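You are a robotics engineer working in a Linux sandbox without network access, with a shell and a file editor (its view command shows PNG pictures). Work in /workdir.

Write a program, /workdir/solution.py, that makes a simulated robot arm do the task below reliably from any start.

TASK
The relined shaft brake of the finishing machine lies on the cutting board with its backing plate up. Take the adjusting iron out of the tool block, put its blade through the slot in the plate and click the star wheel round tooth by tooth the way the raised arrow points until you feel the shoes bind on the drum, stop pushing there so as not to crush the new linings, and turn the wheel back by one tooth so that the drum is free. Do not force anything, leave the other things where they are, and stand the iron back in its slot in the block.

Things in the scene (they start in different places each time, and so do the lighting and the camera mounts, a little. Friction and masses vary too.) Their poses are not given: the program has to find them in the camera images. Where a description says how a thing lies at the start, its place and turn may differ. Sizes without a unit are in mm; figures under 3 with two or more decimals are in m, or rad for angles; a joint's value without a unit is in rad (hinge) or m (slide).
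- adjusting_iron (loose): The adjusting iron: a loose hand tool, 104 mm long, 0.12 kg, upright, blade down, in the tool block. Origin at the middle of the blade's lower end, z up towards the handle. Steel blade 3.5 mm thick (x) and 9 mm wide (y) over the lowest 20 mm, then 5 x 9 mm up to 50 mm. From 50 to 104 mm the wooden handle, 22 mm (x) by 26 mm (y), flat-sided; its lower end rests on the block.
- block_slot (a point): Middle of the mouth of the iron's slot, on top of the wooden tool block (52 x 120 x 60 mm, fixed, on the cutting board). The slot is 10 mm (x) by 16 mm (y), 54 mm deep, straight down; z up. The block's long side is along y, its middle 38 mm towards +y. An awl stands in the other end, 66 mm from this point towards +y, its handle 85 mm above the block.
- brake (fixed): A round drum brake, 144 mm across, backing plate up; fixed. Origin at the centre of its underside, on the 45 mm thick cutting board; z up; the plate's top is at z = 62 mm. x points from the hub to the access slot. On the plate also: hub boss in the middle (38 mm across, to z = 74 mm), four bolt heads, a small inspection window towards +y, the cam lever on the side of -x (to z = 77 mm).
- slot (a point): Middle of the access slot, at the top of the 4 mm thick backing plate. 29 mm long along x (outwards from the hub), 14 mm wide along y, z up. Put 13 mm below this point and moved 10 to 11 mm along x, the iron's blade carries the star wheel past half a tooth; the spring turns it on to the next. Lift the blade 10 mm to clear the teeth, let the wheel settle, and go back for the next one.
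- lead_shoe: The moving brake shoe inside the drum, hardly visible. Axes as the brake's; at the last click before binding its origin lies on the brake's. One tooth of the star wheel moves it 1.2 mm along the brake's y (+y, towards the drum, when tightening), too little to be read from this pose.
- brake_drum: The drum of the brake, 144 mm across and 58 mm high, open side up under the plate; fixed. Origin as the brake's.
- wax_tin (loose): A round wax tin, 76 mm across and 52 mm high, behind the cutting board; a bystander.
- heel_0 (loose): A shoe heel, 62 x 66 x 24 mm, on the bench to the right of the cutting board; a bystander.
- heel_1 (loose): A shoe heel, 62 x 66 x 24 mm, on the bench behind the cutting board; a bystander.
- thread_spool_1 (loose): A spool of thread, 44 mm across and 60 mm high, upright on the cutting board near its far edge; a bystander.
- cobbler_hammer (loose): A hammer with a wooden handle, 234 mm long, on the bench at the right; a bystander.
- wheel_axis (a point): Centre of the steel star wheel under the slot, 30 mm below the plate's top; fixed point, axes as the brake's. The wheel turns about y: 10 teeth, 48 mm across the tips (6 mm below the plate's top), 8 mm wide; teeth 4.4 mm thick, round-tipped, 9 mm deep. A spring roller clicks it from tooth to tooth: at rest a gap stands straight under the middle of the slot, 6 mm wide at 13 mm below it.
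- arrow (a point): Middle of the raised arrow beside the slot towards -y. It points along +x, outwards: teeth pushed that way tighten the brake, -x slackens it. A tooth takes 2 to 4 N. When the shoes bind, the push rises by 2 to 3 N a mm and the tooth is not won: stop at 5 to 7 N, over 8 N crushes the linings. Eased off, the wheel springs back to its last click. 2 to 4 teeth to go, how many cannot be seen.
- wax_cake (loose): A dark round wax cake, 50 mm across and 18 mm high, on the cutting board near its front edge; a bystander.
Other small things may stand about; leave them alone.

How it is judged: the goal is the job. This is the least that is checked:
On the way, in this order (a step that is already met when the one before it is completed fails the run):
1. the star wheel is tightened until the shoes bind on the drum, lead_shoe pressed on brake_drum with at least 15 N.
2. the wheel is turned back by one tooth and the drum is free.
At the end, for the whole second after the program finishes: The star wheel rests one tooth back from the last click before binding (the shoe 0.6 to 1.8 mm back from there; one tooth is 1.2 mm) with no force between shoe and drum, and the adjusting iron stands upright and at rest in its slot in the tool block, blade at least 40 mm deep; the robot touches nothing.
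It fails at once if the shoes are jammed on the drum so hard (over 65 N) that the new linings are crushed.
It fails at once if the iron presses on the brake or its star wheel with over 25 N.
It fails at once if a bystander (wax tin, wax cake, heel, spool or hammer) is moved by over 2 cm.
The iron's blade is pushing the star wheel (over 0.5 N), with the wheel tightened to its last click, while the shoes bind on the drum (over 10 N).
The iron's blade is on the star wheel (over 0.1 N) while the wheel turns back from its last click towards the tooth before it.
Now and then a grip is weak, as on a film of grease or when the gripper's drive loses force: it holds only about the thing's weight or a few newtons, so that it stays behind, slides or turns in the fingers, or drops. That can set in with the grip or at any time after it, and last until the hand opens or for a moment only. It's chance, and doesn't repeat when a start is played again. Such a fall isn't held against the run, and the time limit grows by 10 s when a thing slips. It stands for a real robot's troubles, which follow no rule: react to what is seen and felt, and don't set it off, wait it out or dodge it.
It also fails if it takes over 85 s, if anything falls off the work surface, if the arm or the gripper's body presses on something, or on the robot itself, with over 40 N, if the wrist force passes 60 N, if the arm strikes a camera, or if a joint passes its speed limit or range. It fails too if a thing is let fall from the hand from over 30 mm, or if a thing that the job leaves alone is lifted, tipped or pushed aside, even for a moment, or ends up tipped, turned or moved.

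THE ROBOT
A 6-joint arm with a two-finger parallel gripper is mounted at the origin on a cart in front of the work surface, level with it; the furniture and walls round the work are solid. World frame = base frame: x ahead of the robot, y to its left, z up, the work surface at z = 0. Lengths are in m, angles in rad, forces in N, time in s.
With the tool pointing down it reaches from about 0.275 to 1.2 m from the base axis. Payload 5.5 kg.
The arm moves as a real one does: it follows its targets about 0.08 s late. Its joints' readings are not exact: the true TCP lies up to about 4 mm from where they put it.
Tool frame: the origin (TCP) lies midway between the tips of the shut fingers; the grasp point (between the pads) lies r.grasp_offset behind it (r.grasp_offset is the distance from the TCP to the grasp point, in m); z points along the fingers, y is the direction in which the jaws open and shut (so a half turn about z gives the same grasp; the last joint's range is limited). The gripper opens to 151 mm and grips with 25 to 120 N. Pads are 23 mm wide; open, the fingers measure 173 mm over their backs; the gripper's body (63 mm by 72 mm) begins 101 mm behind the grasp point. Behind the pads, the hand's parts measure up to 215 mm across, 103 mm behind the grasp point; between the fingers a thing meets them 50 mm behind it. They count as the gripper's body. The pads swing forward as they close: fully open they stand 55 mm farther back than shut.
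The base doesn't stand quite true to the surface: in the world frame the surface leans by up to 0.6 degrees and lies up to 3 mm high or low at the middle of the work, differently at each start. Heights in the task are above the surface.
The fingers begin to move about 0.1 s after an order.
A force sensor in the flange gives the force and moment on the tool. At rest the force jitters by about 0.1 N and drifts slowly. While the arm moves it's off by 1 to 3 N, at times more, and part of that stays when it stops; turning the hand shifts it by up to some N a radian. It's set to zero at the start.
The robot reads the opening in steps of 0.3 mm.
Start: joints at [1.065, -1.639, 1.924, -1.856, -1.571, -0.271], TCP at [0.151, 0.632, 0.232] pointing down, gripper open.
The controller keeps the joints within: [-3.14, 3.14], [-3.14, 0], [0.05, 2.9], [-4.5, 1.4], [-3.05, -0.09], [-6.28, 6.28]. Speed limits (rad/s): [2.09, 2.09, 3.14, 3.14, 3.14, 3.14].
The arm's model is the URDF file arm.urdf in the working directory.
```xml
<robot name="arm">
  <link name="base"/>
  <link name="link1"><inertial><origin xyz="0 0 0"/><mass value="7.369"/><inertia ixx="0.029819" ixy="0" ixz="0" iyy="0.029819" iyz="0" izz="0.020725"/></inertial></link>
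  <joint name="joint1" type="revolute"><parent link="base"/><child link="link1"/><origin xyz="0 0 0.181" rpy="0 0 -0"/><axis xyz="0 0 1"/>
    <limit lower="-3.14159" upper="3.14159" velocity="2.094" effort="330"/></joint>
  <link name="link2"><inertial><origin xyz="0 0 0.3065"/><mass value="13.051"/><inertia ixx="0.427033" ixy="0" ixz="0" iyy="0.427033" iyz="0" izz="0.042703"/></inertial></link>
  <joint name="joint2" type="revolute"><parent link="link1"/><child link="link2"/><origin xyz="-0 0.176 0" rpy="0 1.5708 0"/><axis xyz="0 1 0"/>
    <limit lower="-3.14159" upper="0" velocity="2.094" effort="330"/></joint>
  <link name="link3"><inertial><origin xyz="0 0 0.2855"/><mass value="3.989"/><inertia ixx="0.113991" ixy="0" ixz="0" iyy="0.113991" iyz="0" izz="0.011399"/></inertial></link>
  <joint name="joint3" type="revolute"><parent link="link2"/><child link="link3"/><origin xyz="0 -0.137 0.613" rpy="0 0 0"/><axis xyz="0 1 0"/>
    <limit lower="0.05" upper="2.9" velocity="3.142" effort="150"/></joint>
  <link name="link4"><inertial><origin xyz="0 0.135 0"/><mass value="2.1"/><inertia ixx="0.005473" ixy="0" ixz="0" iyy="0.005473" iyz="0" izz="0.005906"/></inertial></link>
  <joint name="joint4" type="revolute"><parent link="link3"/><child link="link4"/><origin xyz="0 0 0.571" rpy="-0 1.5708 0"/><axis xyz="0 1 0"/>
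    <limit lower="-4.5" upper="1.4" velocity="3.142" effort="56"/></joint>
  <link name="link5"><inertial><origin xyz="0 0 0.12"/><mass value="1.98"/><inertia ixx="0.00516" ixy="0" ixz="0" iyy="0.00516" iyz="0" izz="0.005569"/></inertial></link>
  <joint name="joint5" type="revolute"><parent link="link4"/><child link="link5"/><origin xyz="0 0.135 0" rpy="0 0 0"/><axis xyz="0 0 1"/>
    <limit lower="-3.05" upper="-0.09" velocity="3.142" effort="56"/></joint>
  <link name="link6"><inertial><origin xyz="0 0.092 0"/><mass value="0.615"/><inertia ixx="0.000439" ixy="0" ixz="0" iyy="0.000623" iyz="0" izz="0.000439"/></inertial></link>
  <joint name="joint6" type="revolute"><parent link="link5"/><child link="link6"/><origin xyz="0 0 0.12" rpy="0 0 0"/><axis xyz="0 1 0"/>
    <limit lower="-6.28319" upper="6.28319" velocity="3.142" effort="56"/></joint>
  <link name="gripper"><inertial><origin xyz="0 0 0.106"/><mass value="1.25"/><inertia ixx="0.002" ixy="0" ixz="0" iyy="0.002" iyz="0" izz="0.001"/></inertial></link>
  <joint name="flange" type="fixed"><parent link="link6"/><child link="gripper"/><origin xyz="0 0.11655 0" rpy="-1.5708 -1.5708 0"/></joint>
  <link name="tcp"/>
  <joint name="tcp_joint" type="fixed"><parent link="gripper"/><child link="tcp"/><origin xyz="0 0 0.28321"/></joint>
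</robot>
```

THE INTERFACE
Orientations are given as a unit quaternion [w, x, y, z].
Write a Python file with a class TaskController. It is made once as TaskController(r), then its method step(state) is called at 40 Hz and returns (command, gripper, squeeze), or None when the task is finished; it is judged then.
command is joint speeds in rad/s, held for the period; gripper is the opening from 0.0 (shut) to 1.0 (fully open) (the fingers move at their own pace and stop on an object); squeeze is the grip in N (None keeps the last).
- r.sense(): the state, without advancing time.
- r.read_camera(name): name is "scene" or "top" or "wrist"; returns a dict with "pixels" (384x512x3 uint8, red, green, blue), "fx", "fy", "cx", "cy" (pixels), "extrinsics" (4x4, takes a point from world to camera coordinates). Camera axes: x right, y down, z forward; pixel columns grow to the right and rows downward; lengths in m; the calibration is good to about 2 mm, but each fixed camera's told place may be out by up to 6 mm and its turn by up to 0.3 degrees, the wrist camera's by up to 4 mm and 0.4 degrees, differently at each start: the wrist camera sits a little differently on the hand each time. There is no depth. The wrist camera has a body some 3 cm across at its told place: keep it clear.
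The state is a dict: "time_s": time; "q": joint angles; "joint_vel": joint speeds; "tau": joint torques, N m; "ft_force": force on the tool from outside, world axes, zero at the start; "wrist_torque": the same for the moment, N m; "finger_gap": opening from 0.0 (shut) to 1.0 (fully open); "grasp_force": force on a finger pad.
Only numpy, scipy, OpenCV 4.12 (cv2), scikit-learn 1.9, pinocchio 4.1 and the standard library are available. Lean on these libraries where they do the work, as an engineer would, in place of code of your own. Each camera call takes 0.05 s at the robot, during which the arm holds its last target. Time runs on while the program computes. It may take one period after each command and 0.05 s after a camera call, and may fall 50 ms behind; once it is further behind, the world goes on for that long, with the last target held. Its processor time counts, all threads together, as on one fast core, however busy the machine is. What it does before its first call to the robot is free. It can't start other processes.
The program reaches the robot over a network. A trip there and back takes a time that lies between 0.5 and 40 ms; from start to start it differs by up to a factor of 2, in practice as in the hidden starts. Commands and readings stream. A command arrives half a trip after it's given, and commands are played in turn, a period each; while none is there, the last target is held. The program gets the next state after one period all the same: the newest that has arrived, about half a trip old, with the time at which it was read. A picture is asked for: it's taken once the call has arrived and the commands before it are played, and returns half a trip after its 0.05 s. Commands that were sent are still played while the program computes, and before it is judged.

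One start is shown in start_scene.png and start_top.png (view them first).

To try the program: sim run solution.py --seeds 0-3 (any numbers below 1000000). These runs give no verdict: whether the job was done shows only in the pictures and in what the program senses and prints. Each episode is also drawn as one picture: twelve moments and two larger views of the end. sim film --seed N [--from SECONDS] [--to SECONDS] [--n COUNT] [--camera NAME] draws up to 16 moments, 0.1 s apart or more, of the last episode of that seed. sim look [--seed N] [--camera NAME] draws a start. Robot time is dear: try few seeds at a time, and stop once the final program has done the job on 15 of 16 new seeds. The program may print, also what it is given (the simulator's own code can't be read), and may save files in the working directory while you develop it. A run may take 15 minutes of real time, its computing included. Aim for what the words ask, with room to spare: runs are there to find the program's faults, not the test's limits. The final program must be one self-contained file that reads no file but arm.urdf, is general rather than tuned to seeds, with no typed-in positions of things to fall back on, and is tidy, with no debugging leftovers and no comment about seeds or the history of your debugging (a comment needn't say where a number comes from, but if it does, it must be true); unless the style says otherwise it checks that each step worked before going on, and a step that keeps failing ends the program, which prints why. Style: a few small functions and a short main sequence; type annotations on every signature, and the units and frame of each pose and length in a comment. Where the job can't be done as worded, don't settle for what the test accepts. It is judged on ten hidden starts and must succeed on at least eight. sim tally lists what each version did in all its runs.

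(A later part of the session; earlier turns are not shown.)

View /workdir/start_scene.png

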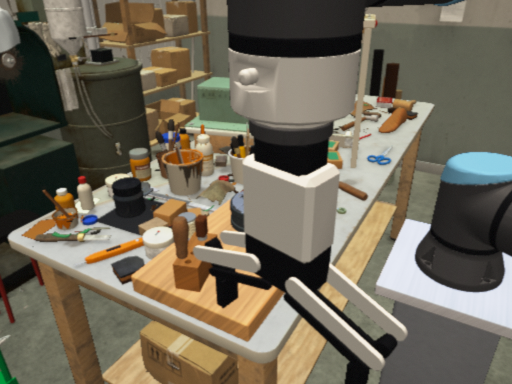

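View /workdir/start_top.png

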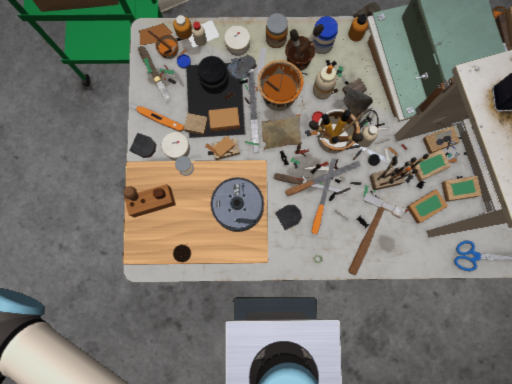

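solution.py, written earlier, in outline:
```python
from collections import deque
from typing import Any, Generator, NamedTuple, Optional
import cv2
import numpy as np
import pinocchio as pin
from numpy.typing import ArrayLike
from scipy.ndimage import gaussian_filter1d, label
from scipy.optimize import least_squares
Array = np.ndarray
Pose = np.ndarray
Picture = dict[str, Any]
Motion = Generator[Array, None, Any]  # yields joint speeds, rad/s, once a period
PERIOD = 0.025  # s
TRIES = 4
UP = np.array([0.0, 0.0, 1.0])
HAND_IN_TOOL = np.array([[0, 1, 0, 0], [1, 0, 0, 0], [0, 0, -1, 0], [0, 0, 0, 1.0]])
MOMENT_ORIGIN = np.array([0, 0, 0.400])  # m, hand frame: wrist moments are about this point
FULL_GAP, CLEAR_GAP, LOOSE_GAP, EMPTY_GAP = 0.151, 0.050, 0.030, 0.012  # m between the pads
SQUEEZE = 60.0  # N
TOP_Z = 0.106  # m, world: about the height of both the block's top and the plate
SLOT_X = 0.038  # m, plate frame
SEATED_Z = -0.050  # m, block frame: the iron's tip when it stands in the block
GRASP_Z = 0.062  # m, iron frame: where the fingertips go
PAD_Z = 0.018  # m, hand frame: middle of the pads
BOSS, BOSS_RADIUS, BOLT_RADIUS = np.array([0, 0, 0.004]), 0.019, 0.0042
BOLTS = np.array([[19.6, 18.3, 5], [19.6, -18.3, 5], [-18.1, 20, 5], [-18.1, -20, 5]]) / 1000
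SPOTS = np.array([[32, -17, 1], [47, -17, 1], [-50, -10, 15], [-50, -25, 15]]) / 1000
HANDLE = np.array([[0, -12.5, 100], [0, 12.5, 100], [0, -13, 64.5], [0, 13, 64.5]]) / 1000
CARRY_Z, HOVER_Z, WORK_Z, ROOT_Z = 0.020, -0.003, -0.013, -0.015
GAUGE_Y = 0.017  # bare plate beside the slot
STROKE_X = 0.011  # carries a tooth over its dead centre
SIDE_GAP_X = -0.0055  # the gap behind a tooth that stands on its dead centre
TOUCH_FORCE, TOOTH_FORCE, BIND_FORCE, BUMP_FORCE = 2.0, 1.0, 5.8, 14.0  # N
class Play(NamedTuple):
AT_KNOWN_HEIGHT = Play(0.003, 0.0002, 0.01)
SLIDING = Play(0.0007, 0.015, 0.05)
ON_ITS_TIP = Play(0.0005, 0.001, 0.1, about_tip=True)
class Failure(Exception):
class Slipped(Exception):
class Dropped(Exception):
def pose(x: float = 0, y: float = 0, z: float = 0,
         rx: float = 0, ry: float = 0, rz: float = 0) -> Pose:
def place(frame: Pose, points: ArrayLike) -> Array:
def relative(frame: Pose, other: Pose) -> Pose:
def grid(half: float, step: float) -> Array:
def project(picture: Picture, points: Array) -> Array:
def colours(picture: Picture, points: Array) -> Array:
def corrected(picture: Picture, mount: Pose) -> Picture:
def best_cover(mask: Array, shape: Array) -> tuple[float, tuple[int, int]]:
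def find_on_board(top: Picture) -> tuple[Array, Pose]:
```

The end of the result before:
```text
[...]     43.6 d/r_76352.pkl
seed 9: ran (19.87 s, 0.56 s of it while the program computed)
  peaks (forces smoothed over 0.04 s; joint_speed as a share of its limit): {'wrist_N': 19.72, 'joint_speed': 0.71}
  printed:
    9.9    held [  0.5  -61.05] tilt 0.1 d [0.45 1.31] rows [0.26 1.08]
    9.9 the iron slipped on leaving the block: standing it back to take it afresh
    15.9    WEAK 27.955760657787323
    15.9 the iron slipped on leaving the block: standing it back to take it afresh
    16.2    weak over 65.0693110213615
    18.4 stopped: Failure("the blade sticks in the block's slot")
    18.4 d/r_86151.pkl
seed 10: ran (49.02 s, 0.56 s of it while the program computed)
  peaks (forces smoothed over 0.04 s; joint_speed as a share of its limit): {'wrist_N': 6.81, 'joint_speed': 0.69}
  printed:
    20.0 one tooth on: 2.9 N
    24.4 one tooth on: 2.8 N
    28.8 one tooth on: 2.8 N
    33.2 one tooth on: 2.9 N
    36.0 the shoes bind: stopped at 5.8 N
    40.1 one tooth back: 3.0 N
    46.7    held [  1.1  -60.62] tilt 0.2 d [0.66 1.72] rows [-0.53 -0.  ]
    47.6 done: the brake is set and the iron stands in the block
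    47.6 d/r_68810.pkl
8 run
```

```bash
cd /workdir; cat > t8.py <<'E'
from solution import *
import pickle
np.set_printoptions(precision=2,suppress=True,linewidth=170)
rows=[]
for f,idx in [('84802',[4,5,6,7]),('76352',[6,7,8,-5]),('86151',[6,7,9,-3])]:
    P,L,X=pickle.load(open(f'd/r_{f}.pkl','rb'))
    print(f,X['block'][:3,3]*1e3,X['slot'][:3,3]*1e3,[(round(c['t'],1),handle_rows(corrected(c,c['mount']),c['hand'])) for c in P[6:11]])
    rows.append(np.hstack([cv2.resize(P[i]['pixels'][150:280,190:300,::-1],None,fx=4,fy=4,interpolation=cv2.INTER_CUBIC) for i in idx]))
    if f=='84802':print(P[7]['pixels'][180:255:3,243].T)
cv2.imwrite('m.png',np.vstack(rows))
for e in L:
    if e['time_s']>15.5 and (e['time_s']<16.4 or round(e['time_s']*40)%4==0):print('%.2f'%e['time_s'],relative(X['block'],e['hand']@e['held'])[:3,3]*1e3,e['load'],round(e['grasp_force'],1),round(e['finger_gap']*151,1))
E
python3 t8.py; sim film --seed 7 --from 6 --to 9.45 --n 8 --camera wrist
```

View /workdir/m.png

```text
84802 [447.   317.44 104.26] [496.38 130.95 107.16] [(8.8, array([186.67, 236.86])), (10.0, None), (10.0, None), (10.0, None), (10.0, None)]
[[ 96  91  87  64  65  64  65  71 105 136 134 136 135 130 135 131 124 121 115 190 238 237 242  40  66]
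 [ 85  85  74  39  41  37  38  39  59  78  74  77  76  74  78  77  71  65  65 138 200 194 196  38  69]
 [ 86  83  69  22  24  23  21  22  33  48  42  49  46  47  50  49  44  39  37  86 134 129 130  36  66]]
76352 [467.67 328.85 103.07] [488.64 185.4  107.65] [(8.6, array([189.26, 240.46])), (9.9, array([189.39, 242.6 ])), (9.9, array([189.52, 242.6 ])), (14.5, array([190.45, 241.41])), (15.7, array([190.85, 242.6 ]))]
86151 [455.14 316.07 104.62] [465.98 172.26 107.59] [(8.7, array([186.77, 236.83])), (9.9, array([186.9 , 238.26])), (9.9, array([187.03, 237.9 ])), (14.7, array([187.16, 237.54])), (15.9, array([187.43, 238.02]))]
15.52 [ 0.15 -0.06 13.66] [0.01 0.01 0.21] 59.6 20.2
15.54 [ 0.17 -0.06 15.35] [-0.    0.03  0.32] 59.6 20.2
15.57 [ 0.18 -0.05 16.73] [0.   0.   0.33] 59.6 20.2
15.59 [ 0.18 -0.05 17.79] [-0.02  0.03  0.53] 59.6 20.2
15.62 [ 0.17 -0.06 18.57] [0.03 0.03 0.57] 59.6 20.2
15.64 [ 0.15 -0.06 19.08] [ 0.   -0.01  0.45] 59.6 20.2
15.67 [ 0.12 -0.08 19.38] [-0.01  0.03  0.41] 59.6 20.2
15.69 [ 0.08 -0.09 19.53] [0.   0.01 0.04] 59.6 20.2
15.72 [ 0.06 -0.1  19.59] [-0.   -0.01 -0.11] 59.6 20.2
15.74 [ 0.03 -0.11 19.6 ] [-0.02  0.01 -0.26] 59.6 20.2
15.77 [-0.03 -0.14 19.57] [-0.06  0.01 -0.37] 59.6 20.2
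15.79 [-0.08 -0.15 19.55] [-0.01  0.01 -0.38] 59.6 20.2
15.82 [-0.1  -0.16 19.53] [-0.01  0.03 -0.39] 59.6 20.2
15.84 [-0.11 -0.17 19.51] [-0.01  0.01 -0.57] 59.6 20.2
15.87 [-0.13 -0.17 19.5 ] [ 0.02  0.02 -0.6 ] 59.6 20.2
15.89 [-0.13 -0.17 19.49] [-0.11  0.01 -0.25] 28.0 21.1
15.92 [-0.13 -0.17 19.49] [ 0.01  0.   -0.26] 19.4 21.4
15.94 [-0.13 -0.17 19.48] [ 0.    0.01 -0.1 ] 16.6 21.4
16.02 [-0.13 -0.17 19.49] [0.03 0.01 0.1 ] 15.1 21.4
16.04 [-0.12 -0.17 19.47] [ 0.   -0.01  0.21] 15.1 21.4
16.07 [-0.1  -0.16 19.4 ] [-0.03 -0.02  0.33] 15.1 21.4
16.09 [-0.04 -0.14 19.16] [-0.   -0.03  0.93] 14.8 21.4
16.12 [ 0.06 -0.11 18.64] [ 0.01 -0.02  1.39] 13.6 21.4
16.14 [ 0.17 -0.09 17.73] [0.03 0.   1.61] 12.0 21.4
16.17 [ 0.25 -0.05 16.41] [0.08 0.   1.76] 10.2 21.4
16.19 [ 0.27 -0.02 14.71] [-0.08 -0.27  1.19] 38.7 19.6
16.22 [ 0.16 -0.03 12.68] [ 0.01 -0.03  0.51] 65.1 18.4
16.24 [ 0.07 -0.04 10.62] [ 0.05 -0.03  0.28] 65.0 18.4
16.27 [-0.04 -0.06  8.65] [ 0.04 -0.01  0.15] 65.0 18.4
16.29 [-0.18 -0.09  6.93] [ 0.02 -0.05  0.04] 65.0 18.4
16.32 [-0.31 -0.13  5.57] [-0.02 -0.02 -0.27] 65.0 18.4
16.34 [-0.41 -0.17  4.64] [-0.07 -0.06 -0.54] 65.0 18.4
16.37 [-0.46 -0.18  4.1 ] [-0.07 -0.04 -0.37] 65.0 18.4
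16.39 [-0.44 -0.17  3.83] [-0.01 -0.06  0.03] 65.0 18.4
16.49 [-0.22 -0.08  3.77] [ 0.02 -0.01  0.51] 65.1 18.4
16.59 [-0.15 -0.06  3.83] [-0.01 -0.03  0.39] 65.1 18.4
16.69 [-0.11 -0.04  3.75] [0.03 0.01 0.08] 65.1 18.4
16.79 [-0.12 -0.04  3.08] [0.04 0.02 0.11] 65.1 18.4
16.89 [-0.14 -0.05  2.29] [ 0.02  0.01 -0.02] 65.1 18.4
16.99 [-0.14 -0.05  1.51] [-0.02  0.01 -0.2 ] 65.1 18.4
17.09 [-0.14 -0.05  0.73] [ 0.03 -0.01 -0.05] 65.1 18.4
17.19 [-0.14 -0.05 -0.05] [0.01 0.   0.02] 65.1 18.4
17.29 [-0.14 -0.05 -0.83] [ 0.03 -0.03 -0.34] 65.1 18.4
17.39 [-0.14 -0.05 -1.6 ] [-0.03 -0.02 -0.24] 65.1 18.4
17.49 [-0.14 -0.05 -2.38] [ 0.   -0.03  0.6 ] 65.1 18.4
17.59 [-0.17 -0.06 -3.05] [-0.02  0.02  0.04] 65.1 18.4
17.69 [-0.04 -0.01 -3.63] [0.03 0.01 1.32] 65.1 18.4
17.79 [-0.04 -0.01 -6.61] [-0.01 -0.04  0.82] 65.1 18.4
17.89 [ -0.12  -0.04 -10.15] [ 0.02 -0.   -0.49] 65.1 18.4
17.99 [ -0.14  -0.05 -13.66] [ 0.02 -0.05  0.54] 65.1 18.4
18.09 [ -0.14  -0.05 -17.15] [ 0.01 -0.02 -0.32] 65.1 18.4
18.19 [ -0.14  -0.05 -20.64] [ 0.04  0.01 -0.03] 65.1 18.4
18.29 [ -0.14  -0.05 -24.13] [-0.03  0.01  0.51] 65.1 18.4
18.39 [ -0.1   -0.07 -27.59] [-4.16 -4.94 13.49] 69.6 18.4
picture: /workdir/pics/part_0_7.png
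```

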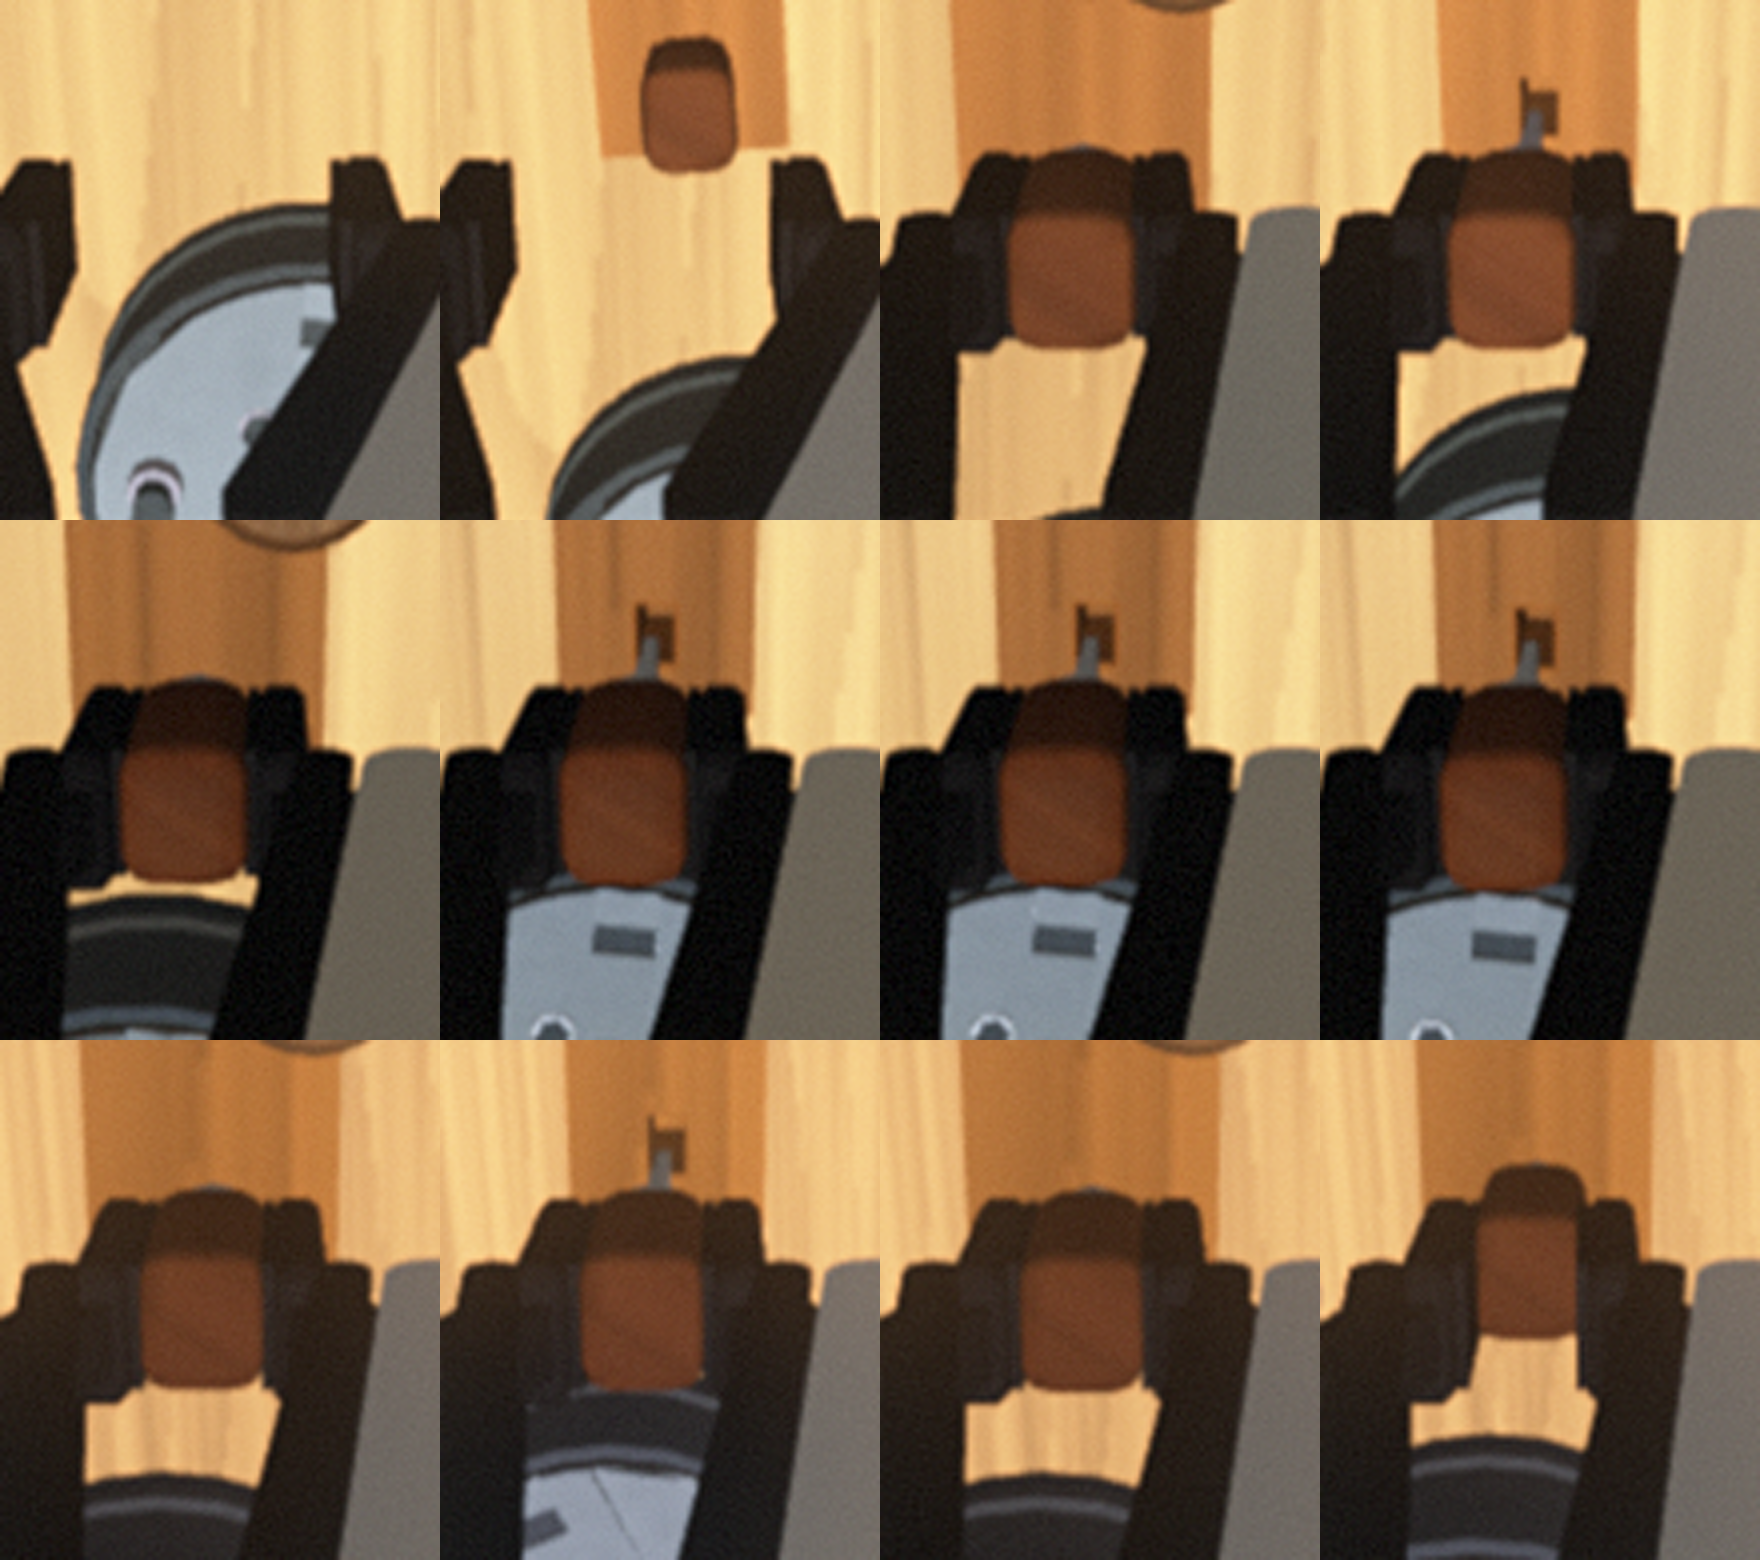

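View /workdir/pics/part_0_7.png

```bash
cd /workdir; sim look --seed 7 --camera top
```

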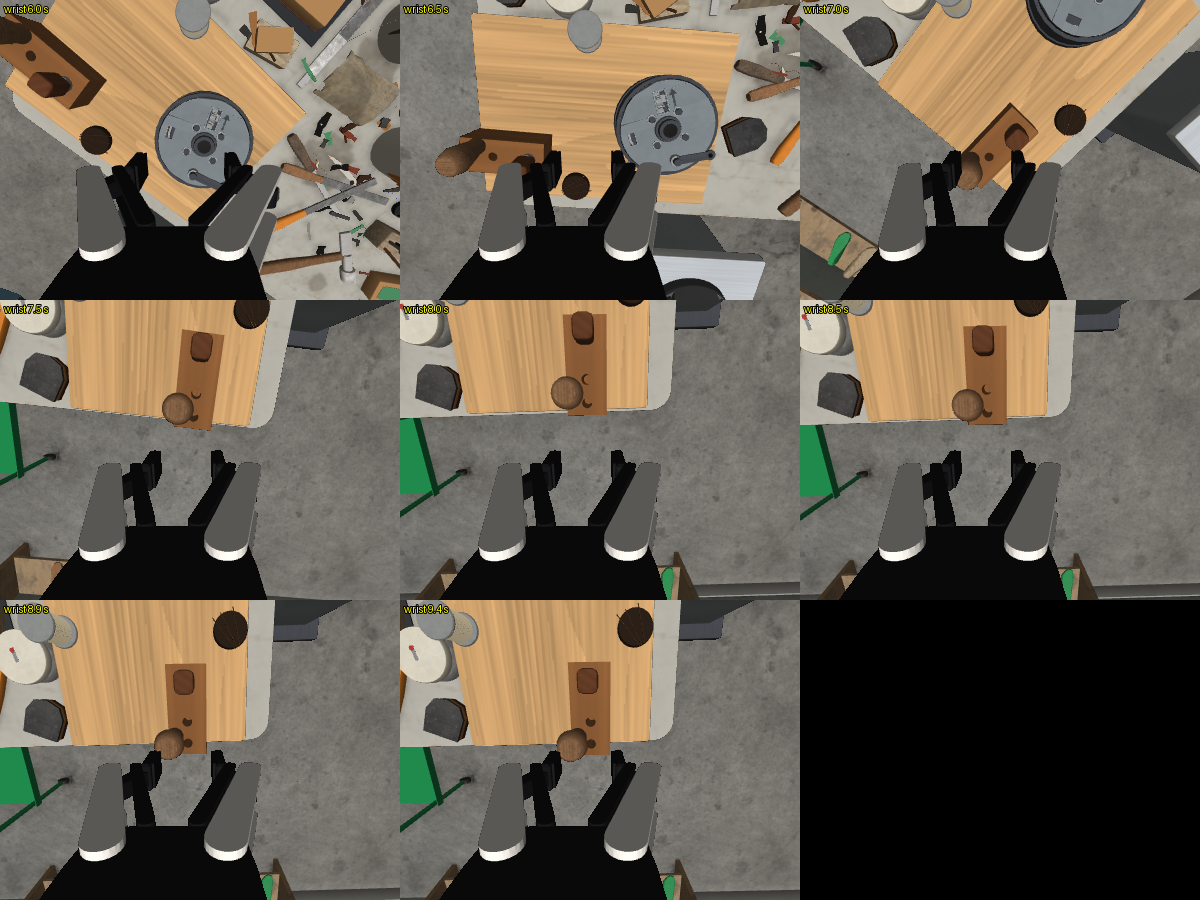

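```text
picture: /workdir/pics/look_9.png
```

```bash
cd /workdir; cat > t9.py <<'E'
from solution import *
import pickle,glob
np.set_printoptions(precision=2,suppress=True,linewidth=200)
def rows2(picture,hand,dark):
    strip = place(hand, [[[x, y, PAD_Z] for x in np.linspace(-0.004, 0.004, 7)] for y in np.arange(0.06, -0.05, -0.0001)])
    rgb = colours(picture, strip).mean(1)
    runs, count = label((rgb[:, 0] > 1.25 * rgb[:, 1]) & (rgb[:, 1] < dark))
    run = np.flatnonzero(runs == np.bincount(runs)[1:].argmax() + 1)
    ends=[]
    for end,o in((run[0],-1),(run[-1],1)):
        span=np.clip(end+o*np.arange(-12,13),0,len(rgb)-1);c=rgb[span]
        step=c[-1]-c[0]
        ends.append(span[np.argmax((c-c[0])@step>=step@step/2)])
    return project(picture, strip[ends, 3])[:, 1]
for f in sorted(glob.glob('d/r_*')):
    P,L,X=pickle.load(open(f,'rb'));b=X['block']
    g=lambda T,z:np.mean([np.median(colours(corrected(c,c['mount']),place(T,grid(.007,.001)+z*UP))[...,1]) for c in P[4:6]])
    h,o,w=g(b,.054),g(b@pose(y=.076),.054),g(b@pose(x=-.015,y=.03),0)
    R=np.array([rows2(corrected(c,c['mount']),c['hand'],.75*w) for c in P[6:-3]])
    S=X['slot'];F=np.array([np.r_[relative(S,e['hand']@e['held'])[:3,3]*1e3,e['load']@S[:3,:3],e['ft_force']@S[:3,0]] for e in L]);F=F[(abs(F[:,1])<5)&(F[:,2]<-2)]
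    print(f,'green %.0f %.0f %.0f'%(h,o,w),*( ['peak',F[F[:,3].argmin()],'Fz',F[:,5].max().round(1)] if len(F) else []));print((R-R[0]).T.round(1))
    if '86151' in f:
        c=corrected(P[-3],P[-3]['mount']);print(fit_held(c,c['hand'],rows2(c,c['hand'],.75*w),c['held'],SLIDING)[1:3,1:]*1e3)
    if '68810' in f:
        i=F[:,3].argmin();print(F[i-54:i+12:3,[0,3,5,6]].T)
E
python3 t9.py
```

```text
d/r_54958.pkl green 59 109 135 peak [  3.1    0.05 -13.42  -6.04  -0.2    3.73  -7.51] Fz 3.7
[[ 0.  -0.   0.8  0.8  0.7  0.7  0.7  0.7  0.7  0.5  0.7  0.7  0.   0. ]
 [ 0.  -0.1  0.1  0.1  0.1  0.5  0.5  0.5  0.5  0.2  0.4 -0.   0.  -0.1]]
d/r_68810.pkl green 44 110 111 peak [  2.82  -0.03 -13.42  -5.94  -0.15   3.49  -6.73] Fz 3.6
[[ 0.   0.1  0.7  0.8  0.8  0.8  0.8  0.8  0.8  0.8  0.7  0.7  0.7  0.3  0. ]
 [ 0.  -0.1  0.   0.   0.   0.1  0.1  0.1  0.1  0.1  0.1  0.1 -0.1 -0.1 -0.1]]
[[-0.14 -0.14 -0.14 -0.14 -0.14 -0.14 -0.14 -0.14 -0.18 -0.04  0.41  0.92  1.35  1.68  2.06  2.4   2.62  2.76  2.82  2.64  1.97  0.86]
 [-0.    0.05  0.07 -0.02  0.04  0.03  0.01 -0.   -0.   -0.06  0.01  0.04 -1.53 -2.85 -2.59 -3.44 -4.79 -5.65 -5.94 -4.52 -1.06 -0.16]
 [ 0.27  0.92  0.82  0.79  0.65  0.24  0.31  0.37  0.03  0.35  0.1   0.36  0.84  1.92  1.06  1.32  2.24  2.91  3.49  2.8   1.05  0.47]
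 [ 0.18  0.24 -0.38 -0.09 -0.04  0.4  -0.04 -0.33 -0.13  0.2   0.42 -0.41 -1.94 -3.14 -3.15 -4.11 -4.96 -6.2  -6.73 -4.68 -0.74 -0.4 ]]
d/r_76352.pkl green 58 108 114 peak [  3.26   0.02 -13.42  -6.02   0.11   3.22  -5.83] Fz 3.4
[[0.  0.  0.  1.2 1.3 1.9 1.9 1.9 1.9 1.9 2.  1.7 1.9 1.9 1.5 1.3 2.1]
 [0.  1.7 1.7 1.  2.  1.4 1.4 1.4 1.5 1.4 1.4 1.5 1.5 1.3 3.1 3.1 3.8]]
d/r_79770.pkl green 62 102 120 peak [  2.9    0.01 -13.39  -6.04  -0.43   3.78  -5.89] Fz 8.3
[[ 0.  -0.3  0.8  0.8  0.8  1.1 -2.9 -2.9 -2.9 -2.9 -2.9 -2.9 -3.1 -2.9 -2.9 -3.1 -4.  -3.6]
 [ 0.  -0.2  0.1  0.1 -0.   0.1 -5.8 -5.8 -5.8 -5.8 -5.8 -5.9 -5.8 -5.8 -5.8 -5.5 -5.7 -6.6]]
d/r_81740.pkl green 56 101 117 peak [  2.87   0.03 -13.41  -5.97  -0.18   3.37  -6.38] Fz 3.4
[[ 0.   0.3  0.8  0.8  0.8  0.7  0.7  0.7  0.5  0.7  0.7  0.7  0.8  0.3 -0.1]
 [ 0.  -0.   0.1  0.1  0.1  0.4  0.4  0.4  0.4  0.4  0.1  0.4 -0.   0.  -0. ]]
d/r_82678.pkl green 62 121 124 peak [  3.06   0.01 -13.42  -6.07  -0.16   3.58  -5.96] Fz 3.6
[[ 0.   0.   0.5  0.5  0.5  0.4  0.4  0.4  0.5  0.4  0.5 -0.  -0.1]
 [ 0.   0.   0.1  0.1  0.1  0.2  0.1  0.1  0.1  0.1 -0.1 -0.  -0.1]]
d/r_84802.pkl green 77 123 136 peak [-42.73  -0.04  -3.14  -0.18   0.6   -0.94  -0.73] Fz 0.2
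[[ 0.   0.1  0.1  0.1  0.1]
 [ 0.   0.   0.  -0.1  0. ]]
d/r_86151.pkl green 76 119 122 peak [-32.38   0.73  -3.61  -0.07  -0.05  -0.48   0.34] Fz 0.9
[[0.  0.1 0.3 0.4 0.5]
 [0.  1.  1.  0.7 1.4]]
[[999.57  29.17  -2.97]
 [-29.17 999.57 -84.84]]
d/r_86394.pkl green 42 99 102 peak [  3.14   0.09 -13.37  -6.01  -0.13   3.94  -9.41] Fz 3.9
[[ 0.   0.1  0.4  0.4  0.4  0.5  0.3  0.4  0.4  0.3  0.3  0.4  0.4  0.1 -0.4]
 [ 0.  -0.1 -0.  -0.   0.  -0.   0.2  0.2  0.2  0.2 -0.   0.2 -0.1 -0.  -0.5]]
d/r_90911.pkl green 45 95 108 peak [  3.16   0.06 -13.38  -6.06  -0.15   3.24  -6.12] Fz 6.1
[[ 0.   0.1  0.4  0.4  0.4  0.7  0.5  0.5  0.5  0.4  0.4  0.5  0.4  0.1 -0.1]
 [ 0.  -0.  -0.  -0.   0.   0.   0.6  0.2  0.2  0.2  0.1  0.2  0.  -0.   0. ]]
```

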